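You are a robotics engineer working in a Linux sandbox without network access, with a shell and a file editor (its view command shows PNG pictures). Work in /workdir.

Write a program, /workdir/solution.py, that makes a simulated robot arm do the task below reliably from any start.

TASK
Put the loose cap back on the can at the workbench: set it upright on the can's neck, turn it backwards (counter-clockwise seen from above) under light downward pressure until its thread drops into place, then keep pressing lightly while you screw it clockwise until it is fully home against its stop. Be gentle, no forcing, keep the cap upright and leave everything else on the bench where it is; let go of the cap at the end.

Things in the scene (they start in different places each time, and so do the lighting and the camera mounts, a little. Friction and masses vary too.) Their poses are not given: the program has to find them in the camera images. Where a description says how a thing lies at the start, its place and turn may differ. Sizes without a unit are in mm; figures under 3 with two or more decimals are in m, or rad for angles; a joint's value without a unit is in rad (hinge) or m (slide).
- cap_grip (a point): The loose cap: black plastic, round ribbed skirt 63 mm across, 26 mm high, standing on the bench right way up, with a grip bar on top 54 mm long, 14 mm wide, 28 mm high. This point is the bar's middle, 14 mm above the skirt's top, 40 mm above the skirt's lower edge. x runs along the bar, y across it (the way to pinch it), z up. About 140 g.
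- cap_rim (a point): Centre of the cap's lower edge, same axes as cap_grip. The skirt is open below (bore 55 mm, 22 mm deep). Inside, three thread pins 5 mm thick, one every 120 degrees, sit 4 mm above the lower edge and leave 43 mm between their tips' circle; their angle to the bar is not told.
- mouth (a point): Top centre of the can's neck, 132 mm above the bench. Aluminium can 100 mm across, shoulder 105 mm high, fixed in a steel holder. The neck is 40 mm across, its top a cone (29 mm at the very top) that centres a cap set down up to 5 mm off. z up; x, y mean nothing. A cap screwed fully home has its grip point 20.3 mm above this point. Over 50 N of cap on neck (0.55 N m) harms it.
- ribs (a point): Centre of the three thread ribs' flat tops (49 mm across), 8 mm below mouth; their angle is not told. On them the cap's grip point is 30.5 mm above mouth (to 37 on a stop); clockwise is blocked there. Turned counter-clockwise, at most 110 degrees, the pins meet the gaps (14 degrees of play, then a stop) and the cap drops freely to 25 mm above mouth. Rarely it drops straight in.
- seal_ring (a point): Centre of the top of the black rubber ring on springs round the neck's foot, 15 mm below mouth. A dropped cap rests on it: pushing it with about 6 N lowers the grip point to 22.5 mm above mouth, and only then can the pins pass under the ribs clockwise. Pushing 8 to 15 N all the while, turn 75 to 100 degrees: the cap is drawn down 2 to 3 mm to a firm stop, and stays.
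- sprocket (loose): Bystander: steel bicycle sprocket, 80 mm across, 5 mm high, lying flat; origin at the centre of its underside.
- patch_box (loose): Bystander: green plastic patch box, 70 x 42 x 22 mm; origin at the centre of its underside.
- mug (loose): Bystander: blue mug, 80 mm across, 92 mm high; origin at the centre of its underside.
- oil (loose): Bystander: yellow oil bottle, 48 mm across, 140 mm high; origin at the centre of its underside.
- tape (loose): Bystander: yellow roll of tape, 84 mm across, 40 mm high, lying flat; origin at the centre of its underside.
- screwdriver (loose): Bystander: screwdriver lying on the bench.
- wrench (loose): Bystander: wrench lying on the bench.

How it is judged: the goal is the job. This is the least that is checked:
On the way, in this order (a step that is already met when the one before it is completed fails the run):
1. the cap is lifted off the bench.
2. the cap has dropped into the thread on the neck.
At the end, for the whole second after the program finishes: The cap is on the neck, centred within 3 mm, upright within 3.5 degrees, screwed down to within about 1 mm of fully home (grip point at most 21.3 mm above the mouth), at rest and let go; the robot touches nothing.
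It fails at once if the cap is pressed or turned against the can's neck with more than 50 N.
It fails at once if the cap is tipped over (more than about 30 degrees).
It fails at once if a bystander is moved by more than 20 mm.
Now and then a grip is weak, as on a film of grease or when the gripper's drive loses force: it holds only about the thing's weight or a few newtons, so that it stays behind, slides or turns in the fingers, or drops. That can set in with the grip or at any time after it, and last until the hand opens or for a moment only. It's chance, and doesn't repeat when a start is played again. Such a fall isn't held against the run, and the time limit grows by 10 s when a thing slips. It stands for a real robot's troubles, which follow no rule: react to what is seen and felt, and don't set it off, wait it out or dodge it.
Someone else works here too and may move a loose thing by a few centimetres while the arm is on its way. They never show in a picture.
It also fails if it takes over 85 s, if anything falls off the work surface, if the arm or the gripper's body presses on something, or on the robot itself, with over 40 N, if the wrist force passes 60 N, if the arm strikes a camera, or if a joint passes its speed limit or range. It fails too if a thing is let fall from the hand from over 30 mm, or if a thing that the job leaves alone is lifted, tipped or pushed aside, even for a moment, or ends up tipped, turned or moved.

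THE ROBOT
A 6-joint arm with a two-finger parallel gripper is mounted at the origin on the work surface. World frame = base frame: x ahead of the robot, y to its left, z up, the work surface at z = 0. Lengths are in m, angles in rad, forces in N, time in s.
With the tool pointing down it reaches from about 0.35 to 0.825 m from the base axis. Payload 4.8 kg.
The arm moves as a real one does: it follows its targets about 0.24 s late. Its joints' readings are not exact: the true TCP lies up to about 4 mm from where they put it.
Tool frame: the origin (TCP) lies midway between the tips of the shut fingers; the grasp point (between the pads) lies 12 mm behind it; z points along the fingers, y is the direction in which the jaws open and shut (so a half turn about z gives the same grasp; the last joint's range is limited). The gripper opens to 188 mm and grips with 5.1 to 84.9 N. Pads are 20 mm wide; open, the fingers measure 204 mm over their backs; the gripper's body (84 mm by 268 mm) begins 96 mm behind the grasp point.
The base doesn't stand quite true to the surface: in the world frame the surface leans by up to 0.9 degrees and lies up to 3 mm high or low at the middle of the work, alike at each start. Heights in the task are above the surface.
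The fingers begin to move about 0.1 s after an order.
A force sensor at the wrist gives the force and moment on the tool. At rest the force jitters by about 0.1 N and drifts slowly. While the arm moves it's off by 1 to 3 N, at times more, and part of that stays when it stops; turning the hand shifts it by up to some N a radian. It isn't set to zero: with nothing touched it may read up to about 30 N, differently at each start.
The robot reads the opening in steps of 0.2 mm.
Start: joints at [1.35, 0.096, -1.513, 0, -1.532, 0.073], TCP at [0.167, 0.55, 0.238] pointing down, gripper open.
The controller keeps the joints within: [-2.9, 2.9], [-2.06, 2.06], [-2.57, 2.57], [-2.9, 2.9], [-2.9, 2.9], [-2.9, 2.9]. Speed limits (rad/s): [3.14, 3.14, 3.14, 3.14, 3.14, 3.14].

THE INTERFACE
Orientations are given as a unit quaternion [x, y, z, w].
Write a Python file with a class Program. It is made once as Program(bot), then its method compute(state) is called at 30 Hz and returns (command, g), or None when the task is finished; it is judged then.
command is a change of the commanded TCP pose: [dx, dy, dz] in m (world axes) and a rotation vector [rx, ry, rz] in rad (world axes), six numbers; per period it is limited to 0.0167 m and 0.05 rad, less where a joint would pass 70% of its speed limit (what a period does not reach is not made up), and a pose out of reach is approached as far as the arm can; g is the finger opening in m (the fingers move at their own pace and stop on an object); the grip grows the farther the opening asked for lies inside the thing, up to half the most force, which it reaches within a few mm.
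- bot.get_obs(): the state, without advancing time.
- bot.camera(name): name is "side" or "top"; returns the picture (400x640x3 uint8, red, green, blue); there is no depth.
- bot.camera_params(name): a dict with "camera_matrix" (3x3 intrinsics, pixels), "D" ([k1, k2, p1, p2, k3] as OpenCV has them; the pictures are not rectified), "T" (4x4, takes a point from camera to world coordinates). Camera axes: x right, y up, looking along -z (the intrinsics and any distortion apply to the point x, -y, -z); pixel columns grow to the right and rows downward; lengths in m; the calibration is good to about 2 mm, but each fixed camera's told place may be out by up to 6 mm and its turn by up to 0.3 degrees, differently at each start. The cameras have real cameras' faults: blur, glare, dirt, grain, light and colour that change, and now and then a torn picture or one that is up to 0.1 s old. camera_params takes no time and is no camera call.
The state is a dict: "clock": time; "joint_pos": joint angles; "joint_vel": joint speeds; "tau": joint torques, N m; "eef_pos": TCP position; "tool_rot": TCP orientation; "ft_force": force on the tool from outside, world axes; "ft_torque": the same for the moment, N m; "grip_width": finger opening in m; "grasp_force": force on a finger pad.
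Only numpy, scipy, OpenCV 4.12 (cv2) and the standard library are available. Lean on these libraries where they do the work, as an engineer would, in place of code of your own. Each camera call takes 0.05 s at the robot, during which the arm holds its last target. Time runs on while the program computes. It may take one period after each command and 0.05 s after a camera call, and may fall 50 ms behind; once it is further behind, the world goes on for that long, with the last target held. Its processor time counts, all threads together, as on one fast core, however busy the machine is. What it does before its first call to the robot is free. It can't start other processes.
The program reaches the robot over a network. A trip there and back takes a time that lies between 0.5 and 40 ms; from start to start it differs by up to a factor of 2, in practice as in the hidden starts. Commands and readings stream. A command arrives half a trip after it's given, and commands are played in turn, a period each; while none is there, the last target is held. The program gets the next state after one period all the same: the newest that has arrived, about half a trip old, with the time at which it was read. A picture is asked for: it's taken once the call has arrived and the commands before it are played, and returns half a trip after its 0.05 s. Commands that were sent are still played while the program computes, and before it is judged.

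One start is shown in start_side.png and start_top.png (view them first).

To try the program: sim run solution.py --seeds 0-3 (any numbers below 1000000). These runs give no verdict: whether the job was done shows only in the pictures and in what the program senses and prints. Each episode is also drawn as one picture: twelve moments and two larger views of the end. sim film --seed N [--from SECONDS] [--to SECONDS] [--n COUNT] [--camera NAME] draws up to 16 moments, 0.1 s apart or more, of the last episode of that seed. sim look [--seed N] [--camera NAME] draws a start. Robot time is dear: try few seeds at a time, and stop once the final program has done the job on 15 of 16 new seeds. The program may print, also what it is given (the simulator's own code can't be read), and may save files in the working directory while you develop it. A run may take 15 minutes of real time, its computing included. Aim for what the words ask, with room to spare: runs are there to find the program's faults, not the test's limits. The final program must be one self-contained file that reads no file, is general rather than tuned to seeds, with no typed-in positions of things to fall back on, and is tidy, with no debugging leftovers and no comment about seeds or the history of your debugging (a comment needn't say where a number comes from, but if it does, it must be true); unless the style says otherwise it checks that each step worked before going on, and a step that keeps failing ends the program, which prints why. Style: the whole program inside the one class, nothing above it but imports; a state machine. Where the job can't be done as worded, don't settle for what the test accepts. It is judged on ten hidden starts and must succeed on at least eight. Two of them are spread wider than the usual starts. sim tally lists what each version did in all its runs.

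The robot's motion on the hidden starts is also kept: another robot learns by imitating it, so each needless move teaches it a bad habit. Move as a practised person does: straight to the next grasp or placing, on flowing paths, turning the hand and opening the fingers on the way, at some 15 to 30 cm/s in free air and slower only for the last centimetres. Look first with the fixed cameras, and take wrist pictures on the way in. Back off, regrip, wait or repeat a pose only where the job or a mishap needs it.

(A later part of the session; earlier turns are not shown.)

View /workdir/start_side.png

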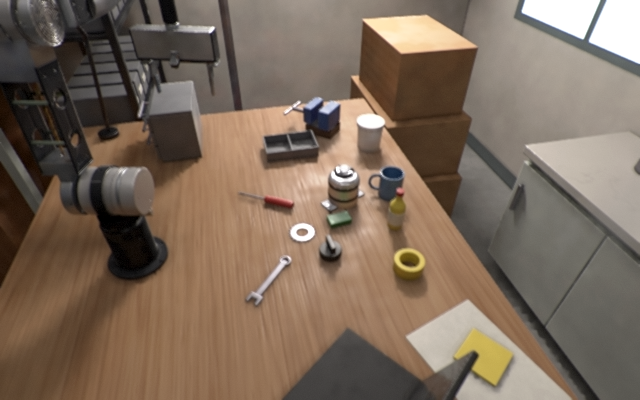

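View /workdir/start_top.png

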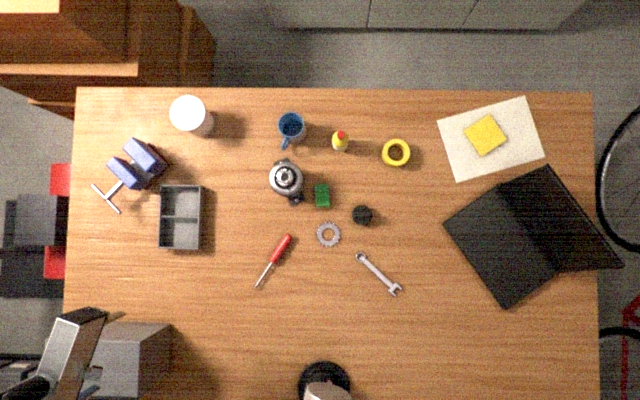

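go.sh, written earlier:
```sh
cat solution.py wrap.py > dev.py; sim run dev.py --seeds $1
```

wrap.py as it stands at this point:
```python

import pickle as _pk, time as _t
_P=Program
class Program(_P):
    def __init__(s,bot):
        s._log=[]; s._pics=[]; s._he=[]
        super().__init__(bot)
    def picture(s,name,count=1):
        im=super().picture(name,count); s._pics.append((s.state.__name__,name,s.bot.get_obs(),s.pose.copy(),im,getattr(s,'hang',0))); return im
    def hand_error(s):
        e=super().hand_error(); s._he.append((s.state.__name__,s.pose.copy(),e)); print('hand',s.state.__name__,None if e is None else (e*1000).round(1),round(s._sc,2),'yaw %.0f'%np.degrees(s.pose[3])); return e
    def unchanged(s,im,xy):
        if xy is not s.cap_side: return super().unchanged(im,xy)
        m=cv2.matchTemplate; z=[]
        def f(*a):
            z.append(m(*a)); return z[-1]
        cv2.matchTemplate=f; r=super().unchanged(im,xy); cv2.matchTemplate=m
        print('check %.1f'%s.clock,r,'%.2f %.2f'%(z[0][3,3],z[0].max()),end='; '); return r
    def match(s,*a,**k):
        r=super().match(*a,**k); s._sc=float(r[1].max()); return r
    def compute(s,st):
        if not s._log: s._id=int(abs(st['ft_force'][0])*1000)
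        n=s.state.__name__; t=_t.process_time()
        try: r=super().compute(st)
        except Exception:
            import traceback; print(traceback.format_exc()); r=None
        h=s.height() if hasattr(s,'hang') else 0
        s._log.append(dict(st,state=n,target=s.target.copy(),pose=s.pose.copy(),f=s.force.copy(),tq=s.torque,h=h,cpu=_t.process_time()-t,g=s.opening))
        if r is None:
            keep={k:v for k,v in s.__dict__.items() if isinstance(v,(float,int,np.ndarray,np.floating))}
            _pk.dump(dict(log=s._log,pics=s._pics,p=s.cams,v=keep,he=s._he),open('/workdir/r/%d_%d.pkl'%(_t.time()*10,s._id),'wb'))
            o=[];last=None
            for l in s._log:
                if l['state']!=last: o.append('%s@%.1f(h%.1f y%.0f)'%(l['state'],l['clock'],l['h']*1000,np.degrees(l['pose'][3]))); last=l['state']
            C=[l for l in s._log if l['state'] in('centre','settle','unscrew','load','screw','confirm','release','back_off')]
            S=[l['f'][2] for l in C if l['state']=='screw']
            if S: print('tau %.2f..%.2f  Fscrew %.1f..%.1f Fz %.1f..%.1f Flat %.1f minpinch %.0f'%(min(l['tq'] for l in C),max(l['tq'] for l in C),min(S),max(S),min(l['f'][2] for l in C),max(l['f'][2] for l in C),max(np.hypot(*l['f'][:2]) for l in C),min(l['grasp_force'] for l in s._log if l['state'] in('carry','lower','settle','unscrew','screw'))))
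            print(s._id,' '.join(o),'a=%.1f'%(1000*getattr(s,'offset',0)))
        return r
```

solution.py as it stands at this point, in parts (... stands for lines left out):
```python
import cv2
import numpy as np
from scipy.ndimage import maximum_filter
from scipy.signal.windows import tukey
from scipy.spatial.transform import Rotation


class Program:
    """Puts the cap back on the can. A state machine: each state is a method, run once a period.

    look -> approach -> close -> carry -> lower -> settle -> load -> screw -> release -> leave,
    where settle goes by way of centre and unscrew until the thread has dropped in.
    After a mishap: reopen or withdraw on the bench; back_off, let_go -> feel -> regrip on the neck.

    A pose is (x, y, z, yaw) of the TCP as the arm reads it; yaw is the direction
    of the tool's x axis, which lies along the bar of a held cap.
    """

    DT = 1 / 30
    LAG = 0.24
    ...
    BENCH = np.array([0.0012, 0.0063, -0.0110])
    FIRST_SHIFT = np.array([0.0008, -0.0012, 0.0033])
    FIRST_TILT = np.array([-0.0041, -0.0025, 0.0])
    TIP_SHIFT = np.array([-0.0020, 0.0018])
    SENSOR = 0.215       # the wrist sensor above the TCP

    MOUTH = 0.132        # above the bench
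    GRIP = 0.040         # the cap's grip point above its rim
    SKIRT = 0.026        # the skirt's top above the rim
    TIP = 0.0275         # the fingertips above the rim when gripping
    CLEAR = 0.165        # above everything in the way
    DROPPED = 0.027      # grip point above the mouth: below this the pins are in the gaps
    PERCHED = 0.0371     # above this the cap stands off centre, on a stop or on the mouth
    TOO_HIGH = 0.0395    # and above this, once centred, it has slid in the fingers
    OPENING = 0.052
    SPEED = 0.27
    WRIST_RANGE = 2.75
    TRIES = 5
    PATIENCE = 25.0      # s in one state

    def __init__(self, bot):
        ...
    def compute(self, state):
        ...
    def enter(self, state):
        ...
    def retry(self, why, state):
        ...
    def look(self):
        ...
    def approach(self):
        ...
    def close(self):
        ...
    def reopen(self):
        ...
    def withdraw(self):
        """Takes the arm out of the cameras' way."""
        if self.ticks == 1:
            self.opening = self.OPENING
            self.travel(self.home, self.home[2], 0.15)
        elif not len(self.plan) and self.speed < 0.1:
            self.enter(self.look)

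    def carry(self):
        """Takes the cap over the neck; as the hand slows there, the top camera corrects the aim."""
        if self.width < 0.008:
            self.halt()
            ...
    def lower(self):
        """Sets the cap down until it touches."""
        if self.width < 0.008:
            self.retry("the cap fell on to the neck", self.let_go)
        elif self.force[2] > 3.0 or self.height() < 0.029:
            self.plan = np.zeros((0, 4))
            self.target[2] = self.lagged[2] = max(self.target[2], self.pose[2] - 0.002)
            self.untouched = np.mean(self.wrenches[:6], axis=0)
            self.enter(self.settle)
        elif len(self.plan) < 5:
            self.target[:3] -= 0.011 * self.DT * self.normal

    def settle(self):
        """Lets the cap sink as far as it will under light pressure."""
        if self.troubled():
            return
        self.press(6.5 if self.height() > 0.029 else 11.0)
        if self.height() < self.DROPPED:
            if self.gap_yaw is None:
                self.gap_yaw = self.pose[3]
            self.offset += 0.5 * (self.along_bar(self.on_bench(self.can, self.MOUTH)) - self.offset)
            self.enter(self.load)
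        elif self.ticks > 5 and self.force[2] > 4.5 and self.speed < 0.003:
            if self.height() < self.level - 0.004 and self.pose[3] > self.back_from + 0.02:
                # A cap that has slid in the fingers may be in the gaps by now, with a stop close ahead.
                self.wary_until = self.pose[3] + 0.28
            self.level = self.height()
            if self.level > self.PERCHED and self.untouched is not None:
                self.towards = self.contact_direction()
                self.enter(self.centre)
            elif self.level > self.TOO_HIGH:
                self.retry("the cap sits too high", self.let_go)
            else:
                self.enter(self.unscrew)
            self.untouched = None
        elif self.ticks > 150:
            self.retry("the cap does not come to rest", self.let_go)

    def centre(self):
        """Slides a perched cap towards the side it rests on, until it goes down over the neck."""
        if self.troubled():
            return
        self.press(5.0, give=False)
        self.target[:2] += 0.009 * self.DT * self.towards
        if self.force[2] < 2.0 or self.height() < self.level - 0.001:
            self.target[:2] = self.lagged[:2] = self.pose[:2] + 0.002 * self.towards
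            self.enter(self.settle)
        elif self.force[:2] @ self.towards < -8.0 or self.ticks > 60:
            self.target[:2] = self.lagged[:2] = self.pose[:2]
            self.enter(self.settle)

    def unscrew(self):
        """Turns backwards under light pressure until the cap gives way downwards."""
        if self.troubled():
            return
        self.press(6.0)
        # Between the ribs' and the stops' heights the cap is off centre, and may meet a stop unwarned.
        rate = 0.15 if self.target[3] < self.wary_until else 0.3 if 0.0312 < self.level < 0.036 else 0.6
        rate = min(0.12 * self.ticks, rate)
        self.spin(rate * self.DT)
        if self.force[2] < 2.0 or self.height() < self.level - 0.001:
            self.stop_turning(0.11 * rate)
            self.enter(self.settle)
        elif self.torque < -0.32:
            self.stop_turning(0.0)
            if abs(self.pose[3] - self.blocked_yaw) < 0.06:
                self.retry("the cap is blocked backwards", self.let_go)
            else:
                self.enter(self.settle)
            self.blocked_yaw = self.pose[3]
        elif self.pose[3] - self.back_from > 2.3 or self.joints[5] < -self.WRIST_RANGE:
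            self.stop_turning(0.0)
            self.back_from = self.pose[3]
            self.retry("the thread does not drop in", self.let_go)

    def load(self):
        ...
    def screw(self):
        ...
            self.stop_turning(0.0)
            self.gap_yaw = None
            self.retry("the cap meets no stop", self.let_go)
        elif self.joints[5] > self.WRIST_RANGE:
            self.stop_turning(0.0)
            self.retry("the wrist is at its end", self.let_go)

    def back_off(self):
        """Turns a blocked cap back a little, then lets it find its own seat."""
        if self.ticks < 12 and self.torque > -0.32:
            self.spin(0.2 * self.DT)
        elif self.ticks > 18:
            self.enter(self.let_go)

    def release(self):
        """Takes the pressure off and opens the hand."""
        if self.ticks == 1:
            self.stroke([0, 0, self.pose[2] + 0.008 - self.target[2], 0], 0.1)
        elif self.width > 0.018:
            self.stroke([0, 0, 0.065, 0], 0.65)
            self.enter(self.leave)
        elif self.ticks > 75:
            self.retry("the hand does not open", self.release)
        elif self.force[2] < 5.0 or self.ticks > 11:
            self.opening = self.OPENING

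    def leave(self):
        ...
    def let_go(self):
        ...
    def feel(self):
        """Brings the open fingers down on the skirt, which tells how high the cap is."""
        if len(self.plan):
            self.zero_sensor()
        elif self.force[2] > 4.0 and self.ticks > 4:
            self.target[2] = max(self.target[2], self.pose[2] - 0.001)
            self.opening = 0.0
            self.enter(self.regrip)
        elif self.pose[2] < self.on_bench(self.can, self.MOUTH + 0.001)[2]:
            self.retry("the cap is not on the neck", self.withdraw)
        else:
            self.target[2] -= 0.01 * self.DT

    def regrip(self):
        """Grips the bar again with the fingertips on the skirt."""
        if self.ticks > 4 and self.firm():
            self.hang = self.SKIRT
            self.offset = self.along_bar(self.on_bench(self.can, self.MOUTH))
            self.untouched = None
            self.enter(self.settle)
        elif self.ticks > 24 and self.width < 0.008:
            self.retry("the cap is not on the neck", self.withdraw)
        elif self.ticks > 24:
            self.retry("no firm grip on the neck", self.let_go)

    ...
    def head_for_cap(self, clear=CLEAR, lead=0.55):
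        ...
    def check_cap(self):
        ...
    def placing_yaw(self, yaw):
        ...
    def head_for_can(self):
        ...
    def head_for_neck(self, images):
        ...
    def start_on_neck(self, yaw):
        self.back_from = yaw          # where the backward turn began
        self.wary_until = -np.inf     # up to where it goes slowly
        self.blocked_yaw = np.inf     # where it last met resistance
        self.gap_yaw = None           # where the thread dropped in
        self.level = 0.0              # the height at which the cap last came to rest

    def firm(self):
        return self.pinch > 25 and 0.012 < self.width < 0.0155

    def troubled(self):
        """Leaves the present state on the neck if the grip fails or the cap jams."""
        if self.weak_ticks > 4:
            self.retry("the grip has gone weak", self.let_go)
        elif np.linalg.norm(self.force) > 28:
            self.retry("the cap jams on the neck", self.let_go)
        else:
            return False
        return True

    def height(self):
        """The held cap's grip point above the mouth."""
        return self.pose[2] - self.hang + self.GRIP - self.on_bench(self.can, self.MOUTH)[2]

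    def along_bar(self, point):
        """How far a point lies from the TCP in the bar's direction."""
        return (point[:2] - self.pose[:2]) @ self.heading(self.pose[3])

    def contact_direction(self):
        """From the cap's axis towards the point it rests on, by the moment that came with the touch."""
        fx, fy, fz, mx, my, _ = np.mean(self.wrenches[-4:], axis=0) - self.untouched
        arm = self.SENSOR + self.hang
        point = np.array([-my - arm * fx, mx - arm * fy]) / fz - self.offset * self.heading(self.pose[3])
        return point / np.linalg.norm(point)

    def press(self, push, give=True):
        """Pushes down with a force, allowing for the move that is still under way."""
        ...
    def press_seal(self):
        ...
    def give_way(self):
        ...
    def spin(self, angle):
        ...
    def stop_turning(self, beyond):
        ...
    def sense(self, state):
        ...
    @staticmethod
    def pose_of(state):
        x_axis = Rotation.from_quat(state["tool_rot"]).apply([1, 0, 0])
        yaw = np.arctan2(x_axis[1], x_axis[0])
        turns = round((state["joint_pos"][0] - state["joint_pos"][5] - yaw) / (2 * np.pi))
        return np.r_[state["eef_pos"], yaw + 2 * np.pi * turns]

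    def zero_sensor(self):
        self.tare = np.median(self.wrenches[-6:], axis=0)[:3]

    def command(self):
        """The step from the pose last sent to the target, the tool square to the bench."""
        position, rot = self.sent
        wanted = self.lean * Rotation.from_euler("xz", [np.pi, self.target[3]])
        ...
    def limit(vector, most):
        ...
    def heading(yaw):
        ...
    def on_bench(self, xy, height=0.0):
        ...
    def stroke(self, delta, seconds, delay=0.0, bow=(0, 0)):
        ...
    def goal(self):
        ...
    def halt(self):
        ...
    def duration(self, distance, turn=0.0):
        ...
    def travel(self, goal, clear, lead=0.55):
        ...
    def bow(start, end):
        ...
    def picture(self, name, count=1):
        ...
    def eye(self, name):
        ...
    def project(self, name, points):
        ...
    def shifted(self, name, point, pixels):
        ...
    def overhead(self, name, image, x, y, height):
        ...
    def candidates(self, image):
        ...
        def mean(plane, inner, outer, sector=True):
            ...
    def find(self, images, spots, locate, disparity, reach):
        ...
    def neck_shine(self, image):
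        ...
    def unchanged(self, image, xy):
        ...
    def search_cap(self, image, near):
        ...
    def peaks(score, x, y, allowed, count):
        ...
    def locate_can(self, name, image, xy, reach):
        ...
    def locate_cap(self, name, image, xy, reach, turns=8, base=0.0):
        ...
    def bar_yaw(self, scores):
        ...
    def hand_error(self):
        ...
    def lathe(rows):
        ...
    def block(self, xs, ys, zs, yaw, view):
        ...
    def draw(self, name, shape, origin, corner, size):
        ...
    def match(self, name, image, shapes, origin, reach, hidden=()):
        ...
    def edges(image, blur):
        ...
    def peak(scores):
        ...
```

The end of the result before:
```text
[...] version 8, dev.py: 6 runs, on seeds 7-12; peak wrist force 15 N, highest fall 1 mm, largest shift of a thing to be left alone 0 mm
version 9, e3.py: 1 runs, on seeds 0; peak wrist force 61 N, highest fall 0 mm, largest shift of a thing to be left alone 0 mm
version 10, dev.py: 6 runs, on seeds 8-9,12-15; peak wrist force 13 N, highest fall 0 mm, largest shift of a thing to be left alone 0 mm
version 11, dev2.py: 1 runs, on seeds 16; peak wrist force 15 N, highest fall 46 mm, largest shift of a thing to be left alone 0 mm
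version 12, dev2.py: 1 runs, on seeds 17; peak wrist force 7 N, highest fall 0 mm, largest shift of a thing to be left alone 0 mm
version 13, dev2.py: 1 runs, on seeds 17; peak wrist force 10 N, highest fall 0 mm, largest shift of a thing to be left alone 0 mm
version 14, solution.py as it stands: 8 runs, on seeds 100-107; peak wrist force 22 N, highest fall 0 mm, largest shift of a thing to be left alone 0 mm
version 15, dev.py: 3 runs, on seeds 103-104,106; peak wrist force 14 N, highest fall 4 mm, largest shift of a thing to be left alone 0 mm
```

```bash
cd /workdir && cat > cq.py <<'E'
import pickle,sys,glob,numpy as np
np.set_printoptions(precision=1,suppress=True,linewidth=200,floatmode='fixed')
f=sorted(glob.glob('r/*_%s.pkl'%sys.argv[1]))[-1]; d=pickle.load(open(f,'rb')); L=d['log']
W=np.array([np.r_[l['ft_force'],l['ft_torque']] for l in L])
i0=[i for i,l in enumerate(L) if l['state']=='settle'][0]
base=W[i0-15:i0-9].mean(0)
for i in range(i0,min(i0+int(sys.argv[2]),len(L)),3):
    l=L[i]; fx,fy,fz,mx,my,mz=W[i-3:i+1].mean(0)-base; arm=0.215+0.028
    print('%.2f %-8s h%.1f'%(l['clock'],l['state'],l['h']*1000),np.array([fx,fy,fz]),'pt(tcp)',np.array([-my-arm*fx,mx-arm*fy])/fz*1000,'xy',(l['pose'][:2]-d['v']['can'])*1000,'yaw %.1f'%np.degrees(l['pose'][3]))
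print(d['v']['offset'])
E
python3 cq.py 3232 120; python3 cq.py 3883 80
python3 - <<'E'
import pickle,glob,numpy as np
for f in sorted(glob.glob('/workdir/r/*.pkl')):
    d=pickle.load(open(f,'rb')); L=d['log']; o=[];last=None
    for l in L:
        if l['state']!=last and l['state'] in('settle','centre','unscrew','load','let_go'): o.append('%s@%.1f(h%.1f y%.0f)'%(l['state'][:3],l['clock'],l['h']*1000,np.degrees(l['pose'][3])))
        last=l['state']
    print(f[-9:],' '.join(o[:10]))
E
```

```text
10.07 settle   h35.6 [ 0.2 -0.2  3.6] pt(tcp) [12.7  1.5] xy [-7.3  3.9] yaw -16.7
10.17 settle   h35.2 [ 0.7 -0.5  5.9] pt(tcp) [  1.8 -16.1] xy [-7.0  3.8] yaw -16.7
10.27 unscrew  h35.0 [ 1.7 -0.7  7.0] pt(tcp) [ -6.6 -22.8] xy [-6.8  3.8] yaw -16.5
10.37 unscrew  h34.8 [ 2.4 -0.9  6.7] pt(tcp) [ -5.6 -17.5] xy [-6.5  3.9] yaw -16.2
10.47 unscrew  h34.6 [ 3.5 -0.5  6.0] pt(tcp) [-10.9 -16.9] xy [-6.4  3.9] yaw -15.9
10.57 unscrew  h34.5 [4.1 0.1 6.5] pt(tcp) [  3.5 -17.4] xy [-6.3  3.9] yaw -15.4
10.67 unscrew  h34.1 [5.4 0.7 5.4] pt(tcp) [ 10.2 -17.0] xy [-5.9  4.0] yaw -14.2
10.77 settle   h33.5 [7.1 1.1 3.0] pt(tcp) [37.5 -0.3] xy [-5.4  4.3] yaw -12.7
10.87 settle   h32.8 [7.8 1.5 1.9] pt(tcp) [94.1 18.8] xy [-5.3  4.6] yaw -12.0
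10.97 settle   h32.0 [7.9 1.9 3.0] pt(tcp) [40.0 19.6] xy [-5.2  4.8] yaw -11.8
11.07 unscrew  h31.9 [7.3 2.3 8.1] pt(tcp) [ 0.4 -4.0] xy [-5.1  4.8] yaw -11.8
11.17 unscrew  h31.9 [ 5.5  1.7 11.9] pt(tcp) [-1.3 -3.3] xy [-4.9  4.8] yaw -11.7
11.27 unscrew  h31.9 [ 3.8  0.9 13.1] pt(tcp) [-8.9 -3.3] xy [-4.6  5.1] yaw -11.1
11.37 settle   h31.9 [ 3.1  0.6 12.4] pt(tcp) [-12.5  -0.0] xy [-4.5  5.2] yaw -10.1
11.47 settle   h31.9 [ 3.0  1.2 10.8] pt(tcp) [ -4.3 -10.3] xy [-4.4  5.2] yaw -9.5
11.57 unscrew  h31.9 [3.1 1.0 9.8] pt(tcp) [ -2.8 -10.2] xy [-4.4  5.2] yaw -9.7
11.67 unscrew  h31.9 [3.1 0.8 9.3] pt(tcp) [-3.0 -8.4] xy [-4.4  5.2] yaw -9.9
11.77 let_go   h31.9 [2.9 0.7 9.2] pt(tcp) [ -2.0 -10.9] xy [-4.4  5.2] yaw -9.9
11.87 let_go   h31.9 [2.8 0.9 9.0] pt(tcp) [  0.8 -15.0] xy [-4.4  5.2] yaw -9.6
11.97 let_go   h30.4 [0.7 0.6 3.6] pt(tcp) [ 21.7 -50.5] xy [-7.4  4.0] yaw -9.6
12.07 feel     h30.2 [-0.8  0.2  1.7] pt(tcp) [116.5 -62.5] xy [-7.9  4.1] yaw -9.6
12.17 feel     h31.5 [-0.3  0.2  1.1] pt(tcp) [ 86.2 -72.9] xy [-7.2  4.5] yaw -9.7
12.27 feel     h32.3 [0.1 0.4 1.2] pt(tcp) [ 25.5 -92.6] xy [-6.4  4.9] yaw -9.7
12.37 feel     h32.4 [0.3 0.1 1.3] pt(tcp) [-24.5 -44.2] xy [-6.3  4.9] yaw -9.7
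12.47 feel     h32.4 [0.1 0.1 1.5] pt(tcp) [ -1.5 -33.9] xy [-5.5  5.4] yaw -9.7
12.57 feel     h32.4 [0.0 0.2 1.4] pt(tcp) [ 15.8 -69.1] xy [-4.6  5.5] yaw -9.8
12.67 feel     h32.4 [-0.1  0.2  1.4] pt(tcp) [ 40.7 -70.2] xy [-3.8  5.6] yaw -9.8
12.77 feel     h32.4 [-0.1  0.4  1.3] pt(tcp) [  33.6 -107.9] xy [-3.1  5.8] yaw -9.8
12.87 feel     h31.5 [0.1 0.7 1.6] pt(tcp) [   5.1 -132.5] xy [-3.0  5.8] yaw -9.8
12.97 feel     h30.0 [0.2 0.5 1.3] pt(tcp) [ -13.0 -126.7] xy [-3.5  5.5] yaw -9.8
13.07 feel     h29.1 [0.1 0.4 3.7] pt(tcp) [ -7.2 -20.5] xy [-3.6  5.5] yaw -9.8
13.17 regrip   h28.9 [-0.2  0.8  7.3] pt(tcp) [ -3.9 -14.3] xy [-3.6  5.5] yaw -9.8
13.27 regrip   h29.1 [0.0 2.2 9.3] pt(tcp) [ -4.9 -11.2] xy [-2.2  8.1] yaw -9.3
13.37 regrip   h30.8 [1.7 0.6 8.6] pt(tcp) [ -1.1 -26.1] xy [-3.2  5.8] yaw -9.7
13.47 settle   h30.7 [0.2 0.1 9.3] pt(tcp) [  5.4 -19.0] xy [-3.2  5.6] yaw -9.9
13.57 settle   h30.7 [ 0.3 -0.0 10.0] pt(tcp) [  5.9 -19.0] xy [-3.1  5.5] yaw -10.0
13.67 unscrew  h30.7 [ 0.1  0.4 10.1] pt(tcp) [  3.4 -20.9] xy [-3.1  5.5] yaw -9.9
13.77 unscrew  h30.7 [-0.0  0.5 10.2] pt(tcp) [  4.3 -21.1] xy [-3.1  5.5] yaw -9.8
13.87 let_go   h30.7 [-0.1  0.8 10.4] pt(tcp) [ -0.0 -19.8] xy [-3.2  5.6] yaw -9.2
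13.97 let_go   h30.6 [0.1 1.3 9.5] pt(tcp) [ -8.9 -12.5] xy [-2.6  6.7] yaw -9.0
-0.0005678198110174593
8.18 settle   h37.5 [-0.3  0.3  3.4] pt(tcp) [ 12.9 -19.3] xy [-10.6  13.4] yaw -50.6
8.28 settle   h37.2 [-0.2  0.7  6.5] pt(tcp) [  2.4 -27.4] xy [-10.6  13.5] yaw -50.6
8.38 centre   h37.1 [-0.2  0.8  8.0] pt(tcp) [  4.3 -32.3] xy [-10.6  13.5] yaw -50.6
8.48 centre   h37.0 [-0.2  0.8  8.4] pt(tcp) [  4.0 -32.7] xy [-10.6  13.5] yaw -50.6
8.58 centre   h37.0 [-0.2  0.8  8.8] pt(tcp) [  4.7 -33.1] xy [-10.6  13.5] yaw -50.6
8.68 centre   h37.0 [-0.1  0.9  8.7] pt(tcp) [  3.1 -35.4] xy [-10.6  13.5] yaw -50.5
8.78 centre   h37.0 [-0.2  0.8  9.0] pt(tcp) [  6.2 -34.6] xy [-10.6  13.5] yaw -50.5
8.88 centre   h36.9 [-0.2  1.0  9.3] pt(tcp) [  5.5 -38.6] xy [-10.7  13.5] yaw -50.4
8.98 centre   h36.9 [-0.4  0.9  9.8] pt(tcp) [  7.3 -35.9] xy [-10.7  13.5] yaw -50.3
9.08 centre   h36.9 [-0.1  1.0 10.2] pt(tcp) [  0.5 -37.9] xy [-10.8  13.5] yaw -50.2
9.18 centre   h36.8 [-0.2  1.6 10.1] pt(tcp) [  5.2 -37.0] xy [-10.8  13.3] yaw -50.2
9.28 centre   h36.7 [0.3 2.4 9.3] pt(tcp) [  1.6 -41.4] xy [-10.9  12.5] yaw -50.1
9.38 settle   h35.8 [-0.3  1.9  6.1] pt(tcp) [ 26.8 -20.1] xy [-10.9  11.4] yaw -50.1
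9.48 settle   h34.9 [0.1 0.5 1.9] pt(tcp) [48.2 -8.1] xy [-11.5   9.4] yaw -50.7
9.58 settle   h35.1 [0.2 0.3 1.2] pt(tcp) [97.4 48.3] xy [-11.3   8.7] yaw -50.5
9.68 settle   h35.1 [1.1 0.1 2.2] pt(tcp) [ 64.5 -29.2] xy [-11.2   8.5] yaw -51.0
9.78 settle   h35.2 [1.5 0.1 2.8] pt(tcp) [ 45.1 -27.1] xy [-11.2   8.4] yaw -51.0
9.88 settle   h35.1 [ 1.9 -0.1  4.1] pt(tcp) [ 39.9 -11.1] xy [-11.2   8.3] yaw -50.9
9.98 unscrew  h34.9 [ 2.6 -0.1  5.2] pt(tcp) [ 35.1 -11.0] xy [-11.3   8.3] yaw -50.9
10.08 unscrew  h34.9 [ 3.0 -0.3  5.9] pt(tcp) [36.2 -9.7] xy [-11.3   8.4] yaw -50.8
10.18 settle   h34.8 [ 2.8 -0.0  7.1] pt(tcp) [ 28.4 -15.9] xy [-11.4   8.2] yaw -50.2
10.28 settle   h34.6 [ 2.8 -0.2  7.0] pt(tcp) [42.0 -5.1] xy [-11.4   7.7] yaw -49.8
10.38 settle   h34.6 [ 3.3 -0.9  6.4] pt(tcp) [33.8 -2.9] xy [-11.3   7.9] yaw -50.0
10.48 unscrew  h34.7 [ 2.9 -2.2  6.1] pt(tcp) [ 31.2 -16.4] xy [-11.3   8.1] yaw -50.2
10.58 unscrew  h34.6 [ 1.7 -2.0  7.8] pt(tcp) [ 29.7 -16.7] xy [-11.3   8.3] yaw -50.2
10.68 let_go   h34.5 [ 1.0 -1.8  9.8] pt(tcp) [29.9 -5.2] xy [-11.3   8.1] yaw -49.8
10.78 let_go   h34.1 [ 0.7 -2.0  8.2] pt(tcp) [28.1  5.1] xy [-11.7   9.0] yaw -49.5
0.011387649467936498
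_8332.pkl set@9.0(h40.8 y8) uns@9.3(h40.6 y8)
18847.pkl set@10.2(h37.6 y-1) uns@11.7(h31.9 y-1) set@13.1(h30.0 y27)
_3773.pkl set@9.2(h38.0 y-56) uns@9.5(h37.6 y-56) set@12.0(h34.8 y4) uns@12.7(h31.8 y4) set@14.6(h30.3 y51) uns@14.9(h30.2 y51) set@16.8(h27.8 y91)
_3773.pkl set@8.5(h37.3 y1) uns@9.7(h31.7 y1) set@10.0(h30.7 y3) uns@10.3(h30.4 y5) set@11.3(h29.1 y28) loa@11.8(h26.4 y29)
_8517.pkl set@9.0(h37.8 y51) uns@9.2(h37.4 y51) set@10.3(h35.6 y78) uns@11.4(h32.0 y79) set@12.1(h29.7 y93) loa@12.8(h26.5 y94)
18847.pkl set@9.4(h33.0 y31) let@9.4(h32.8 y31) set@11.7(h22.7 y31) loa@11.7(h22.6 y31)
_5355.pkl set@11.4(h31.6 y-17) uns@11.7(h30.0 y-17) set@13.3(h28.8 y25) loa@13.4(h26.3 y28)
_4504.pkl set@9.5(h30.1 y-2) uns@9.7(h29.8 y-2) set@11.8(h28.6 y60) loa@12.2(h26.7 y64)
_8432.pkl set@8.8(h37.8 y-49) uns@9.0(h37.5 y-49) set@10.2(h34.6 y-18) uns@11.4(h31.5 y-16) set@11.5(h30.3 y-16) uns@11.7(h30.1 y-15) set@13.8(h28.6 y48) loa@14.3(h26.8 y51)
6_292.pkl set@19.3(h37.9 y-13) uns@19.5(h37.7 y-13) set@21.9(h35.7 y59) uns@23.0(h31.8 y62) set@23.4(h31.4 y64) uns@23.6(h31.3 y65) set@24.4(h30.3 y74) uns@25.2(h30.1 y76) set@26.6(h29.2 y115) loa@27.1(h26.7 y117)
12606.pkl set@8.9(h30.1 y2) uns@9.1(h29.8 y2) set@11.5(h29.0 y73) loa@12.1(h26.7 y76)
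_6446.pkl set@8.9(h37.8 y-49) uns@9.1(h37.5 y-49) let@13.3(h37.8 y85) set@14.7(h33.9 y85) uns@14.9(h34.1 y85) set@16.9(h32.9 y114) uns@17.1(h32.7 y115) set@17.7(h32.3 y121) uns@17.9(h32.3 y122) let@18.2(h32.1 y123)
1_292.pkl set@11.2(h29.7 y-13) uns@11.4(h28.5 y-13) set@11.9(h27.2 y-4) loa@12.0(h26.6 y-2)
_8432.pkl set@8.4(h36.1 y-49) uns@8.6(h35.9 y-49) set@9.6(h33.4 y-36) uns@10.8(h30.1 y-35) set@13.6(h28.4 y49) loa@14.3(h26.6 y52)
10406.pkl set@9.7(h28.9 y6) loa@9.8(h26.2 y6)
_6446.pkl set@9.0(h37.4 y-49) uns@9.2(h36.8 y-49) set@9.4(h34.4 y-48) uns@10.1(h32.7 y-45) set@10.4(h31.7 y-43) uns@10.6(h31.3 y-42) set@10.7(h29.4 y-42) uns@10.9(h29.5 y-41) set@12.2(h28.5 y-8) loa@12.4(h26.7 y-5)
_3931.pkl set@9.0(h37.6 y1) cen@9.2(h37.1 y1) set@9.5(h33.2 y1) uns@10.5(h30.3 y1) set@12.9(h29.0 y72) loa@13.3(h26.6 y75)
_3777.pkl set@9.4(h37.8 y44) cen@9.6(h37.6 y44) set@10.5(h34.3 y44) uns@11.9(h30.3 y44) set@13.9(h29.3 y103) loa@14.3(h26.5 y106)
_9192.pkl set@25.9(h30.4 y1) uns@26.1(h30.3 y1) set@26.6(h28.3 y11) loa@26.9(h26.7 y14)
21198.pkl set@13.5(h30.2 y45)
21198.pkl set@10.1(h30.1 y45) set@20.4(h21.6 y57) loa@20.4(h21.7 y57) let@25.2(h19.2 y-33) set@26.0(h19.6 y-34) loa@26.0(h19.6 y-34)
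_3883.pkl set@8.2(h37.5 y-51) cen@8.4(h37.1 y-51) set@9.3(h35.8 y-50) uns@9.9(h35.0 y-51) set@10.2(h34.8 y-50) uns@10.4(h34.7 y-50) let@10.7(h34.6 y-50) set@13.2(h22.5 y-50) loa@13.2(h22.5 y-50)
_3232.pkl set@10.1(h35.6 y-17) uns@10.3(h35.0 y-16) set@10.7(h33.7 y-13) uns@11.0(h32.0 y-12) set@11.4(h31.9 y-10) uns@11.6(h31.9 y-10) let@11.8(h31.9 y-10) set@13.4(h30.7 y-10) uns@13.6(h30.7 y-10) let@13.8(h30.7 y-10)
_1598.pkl set@8.5(h38.2 y-65) cen@8.7(h38.0 y-65) set@9.8(h35.2 y-65) loa@11.7(h26.4 y-65)
```

```bash
cd /workdir && cp solution.py sol_v14.bak && python3 - <<'E'
s=open('solution.py').read()
def rep(a,b):
    global s
    assert s.count(a)==1,(s.count(a),a)
    s=s.replace(a,b)
rep("""    After a mishap: reopen or withdraw on the bench; back_off, let_go -> feel -> regrip on the neck.
""","""    After a mishap: reopen or withdraw on the bench; ease, back_off or let_go -> feel -> regrip on the neck.
""")
rep("""    PERCHED = 0.0371     # above this the cap stands off centre, on a stop or on the mouth
""","""    ASKEW = 0.0312, 0.036    # between these the cap stands off centre, on a rib or on the cone
    PERCHED = 0.0371     # above this it stands off centre too, on a stop or on the mouth
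""")
rep("    TRIES = 5\n","    TRIES = 6\n")
rep("""        self.press(6.5 if self.height() > 0.029 else 11.0)
""","""        self.press(6.5 if self.height() > 0.029 else 11.0)
        self.lightest = min(self.lightest, self.wrench(), key=lambda wrench: wrench[2])
""")
rep("            self.untouched = np.mean(self.wrenches[:6], axis=0)\n","            self.lightest = np.mean(self.wrenches[:6], axis=0)\n")
rep("""            if self.level > self.PERCHED and self.untouched is not None:
                self.towards = self.contact_direction()
                self.enter(self.centre)
""","""            load = self.wrench() - self.lightest
            if (self.level > self.PERCHED or self.askew()) and load[2] > 4.0 and self.slides < 4:
                self.towards = self.contact_direction(load)
                self.slides += 1
                self.enter(self.centre)
""")
rep("""                self.enter(self.unscrew)
            self.untouched = None
""","""                self.enter(self.unscrew)
""")
rep('"""Slides a perched cap towards','"""Slides an off-centre cap towards')
rep("""            self.target[:2] = self.lagged[:2] = self.pose[:2]
            self.enter(self.settle)
""","""            self.target[:2] = self.lagged[:2] = self.pose[:2]
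            self.lightest = self.wrench()
            self.enter(self.settle)
""")
rep("""        # Between the ribs' and the stops' heights the cap is off centre, and may meet a stop unwarned.
        rate = 0.15 if self.target[3] < self.wary_until else 0.3 if 0.0312 < self.level < 0.036 else 0.6
""","""        # A cap that stands askew passes over the gaps, and may meet a stop unwarned.
        rate = 0.15 if self.target[3] < self.wary_until else 0.3 if self.askew() else 0.6
""")
rep("""            self.stop_turning(0.11 * rate)
            self.enter(self.settle)
        elif self.torque < -0.32:
            self.stop_turning(0.0)
            if abs(self.pose[3] - self.blocked_yaw) < 0.06:
                self.retry("the cap is blocked backwards", self.let_go)
            else:
                self.enter(self.settle)
            self.blocked_yaw = self.pose[3]
""","""            self.stop_turning(0.11 * rate)
            self.lightest = self.wrench()
            self.enter(self.settle)
        elif self.torque < -0.32:
            # The pins are at the stops; the middle of the gaps lies 7 degrees back.
            self.stop_turning(-0.12)
            self.eased = not self.eased
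            self.retry("the cap is blocked backwards", self.ease if self.eased else self.let_go)
""")
rep('''    def back_off(self):
''','''    def ease(self):
        """Lifts a wedged cap just free of the neck, to set it down anew."""
        if self.troubled():
            return
        self.give_way()
        if self.ticks == 1:
            self.stroke([0, 0, self.pose[2] + 0.004 - self.target[2], 0], 0.2)
        elif self.ticks > 24:
            self.zero_sensor()
            self.slides = 0
            self.enter(self.lower)

    def back_off(self):
''')
rep("""        if self.ticks == 1:
            self.halt()
            self.target[2] += 0.003 if self.force[2] > 8 else 0.0
            self.opening = 0.044
        elif self.width > 0.036:
""","""        if self.ticks == 1:
            self.plan = np.zeros((0, 4))
            self.target[:3] = self.lagged[:3] = self.pose[:3]
        elif not self.opening:
            # Fingertips that press on the skirt would drag the hand sideways as they open.
            self.press(-1.0)
            if self.force[2] < 4.0 and abs(self.target[3] - self.pose[3]) < 0.03 or self.ticks > 24:
                self.opening = 0.044
        elif self.width > 0.036:
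""")
rep("""            self.target[2] = max(self.target[2], self.pose[2] - 0.001)
            self.opening = 0.0
""","""            self.target[2] = self.lagged[2] = self.pose[2]
            self.opening = 0.0
""")
rep("""            self.untouched = None
            self.enter(self.settle)
        elif self.ticks > 24 and self.width < 0.008:
            self.retry("the cap is not on the neck", self.withdraw)
        elif self.ticks > 24:
            self.retry("no firm grip on the neck", self.let_go)
""","""            self.lightest = self.wrench()
            self.enter(self.settle)
        elif self.ticks > 24 and 0.012 < self.width < 0.02:
            self.retry("no firm grip on the neck", self.let_go)
        elif self.ticks > 24:
            self.retry("the fingers missed the bar on the neck", self.withdraw)
""")
rep("""        self.blocked_yaw = np.inf     # where it last met resistance
""","""        self.eased = False            # whether the last block was answered by lifting the cap
        self.slides = 0               # how often the cap was slid towards the centre
""")
rep('''    def troubled(self):
        """Leaves the present state on the neck if the grip fails or the cap jams."""
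        if self.weak_ticks > 4:
            self.retry("the grip has gone weak", self.let_go)
        elif np.linalg.norm(self.force) > 28:
            self.retry("the cap jams on the neck", self.let_go)
        else:
            return False
        return True
''','''    def askew(self):
        return self.ASKEW[0] < self.level < self.ASKEW[1]

    def troubled(self):
        """Leaves the present state on the neck if the grip fails or the cap jams."""
        if self.weak_ticks > 4:
            self.retry("the grip has gone weak", self.let_go)
        elif np.linalg.norm(self.force) > 28:
            self.retry("the cap jams on the neck", self.let_go)
        else:
            return False
        self.stop_turning(0.0)
        return True
''')
rep('''    def contact_direction(self):
        """From the cap's axis towards the point it rests on, by the moment that came with the touch."""
        fx, fy, fz, mx, my, _ = np.mean(self.wrenches[-4:], axis=0) - self.untouched
''','''    def contact_direction(self, load):
        """From the cap's axis towards the point it rests on, by the moment that came with the load."""
        fx, fy, fz, mx, my, _ = load
''')
rep('''    def zero_sensor(self):
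''','''    def wrench(self):
        return np.mean(self.wrenches[-4:], axis=0)

    def zero_sensor(self):
''')
open('solution.py','w').write(s)
E
sed -i "s/'centre','settle','unscrew','load'/'ease','centre','settle','unscrew','load'/" wrap.py; sh go.sh 103-104
```

```text
seed 103: ran (21.47 s, 0.15 s of it while the program computed)
  peaks (forces smoothed over 0.04 s; joint_speed as a share of its limit): {'wrist_N': 9.48, 'joint_speed': 0.24}; upsets: ['cap was moved 18 mm at 2.4 s']
  printed:
    check 3.1 False 0.31 0.93; 3.1 s: the cap has moved by 19 mm.
    hand close [-3.3 12.7] 0.8 yaw -51
    hand carry [-2.6 11.6] 0.67 yaw -51
    10.0 s: the cap is blocked backwards; trying again.
    18.8 s: at the stop after 98 degrees, 18.7 mm above the mouth.
    The cap is screwed home. Most torque in the last joint: 0.57 N m.
    tau -0.34..0.57  Fscrew 7.8..11.9 Fz -2.0..11.9 Flat 7.4 minpinch 42
    3883 look@0.0(h0.0 y73) approach@0.5(h0.0 y73) close@4.6(h0.0 y-51) carry@4.9(h-94.6 y-51) lower@6.8(h61.9 y-51) settle@8.2(h37.5 y-51) centre@8.4(h37.2 y-51) settle@9.4(h36.1 y-50) unscrew@9.8(h35.0 y-51) ease@10.0(h34.7 y-50) lower@10.9(h36.9 y-57) settle@12.0(h28.5 y-57) load@12.3(h26.5 y-57) screw@12.9(h21.0 y-57) release@18.8(h18.7 y-156) leave@19.4(h22.6 y-155) a=13.4
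seed 104: ran (34.77 s, 0.14 s of it while the program computed)
  peaks (forces smoothed over 0.04 s; joint_speed as a share of its limit): {'wrist_N': 16.58, 'joint_speed': 0.3}
  printed:
    check 4.2 True 0.99 0.99; hand close [-6.   4.2] 0.63 yaw -25
    hand carry [-7.3  1.4] 0.41 yaw -17
    14.4 s: the cap is blocked backwards; trying again.
    19.5 s: the cap is blocked backwards; trying again.
    22.1 s: the cap is blocked backwards; trying again.
    27.0 s: the cap is blocked backwards; trying again.
    29.6 s: the cap is blocked backwards; trying again.
    Giving up: the cap is blocked backwards, 6 times.
    3232 look@0.0(h0.0 y73) approach@0.5(h0.0 y73) close@5.1(h0.0 y-25) carry@5.4(h-87.0 y-25) lower@8.5(h63.0 y-17) settle@10.1(h35.5 y-17) centre@10.3(h35.1 y-17) settle@10.7(h33.8 y-16) centre@10.9(h32.8 y-16) settle@12.2(h31.9 y-16) centre@12.4(h31.9 y-16) settle@13.3(h32.2 y-16) unscrew@13.7(h32.1 y-16) ease@14.4(h31.9 y-10) lower@15.3(h36.0 y-17) settle@15.8(h35.2 y-17) centre@16.0(h34.6 y-17) settle@17.9(h34.6 y-18) unscrew@18.3(h34.3 y-17) settle@18.6(h33.1 y-15) unscrew@19.0(h32.1 y-14) let_go@19.5(h32.1 y-10) feel@20.3(h32.7 y-18) regrip@21.2(h29.0 y-17) settle@21.5(h30.9 y-17) unscrew@21.7(h30.9 y-17) ease@22.1(h30.8 y-12) lower@23.0(h31.7 y-19) settle@23.5(h33.1 y-19) centre@23.7(h33.1 y-19) settle@24.7(h33.1 y-19) centre@25.1(h33.2 y-19) settle@26.0(h33.3 y-19) unscrew@26.3(h33.2 y-19) let_go@27.1(h32.5 y-11) feel@28.0(h34.0 y-18) regrip@28.2(h34.2 y-19) settle@28.5(h34.3 y-18) unscrew@28.8(h35.0 y-18) settle@29.3(h34.0 y-14) unscrew@29.5(h34.0 y-12) ease@29.6(h34.0 y-12) lower@30.5(h34.4 y-18) settle@31.3(h34.4 y-18) centre@31.5(h34.3 y-19) settle@32.5(h34.6 y-19) unscrew@32.8(h34.7 y-19) a=3.4
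seed 103 drawn, picture: /workdir/pics/film_57_103.png
seed 104 drawn, picture: /workdir/pics/film_57_104.png
2 run
```

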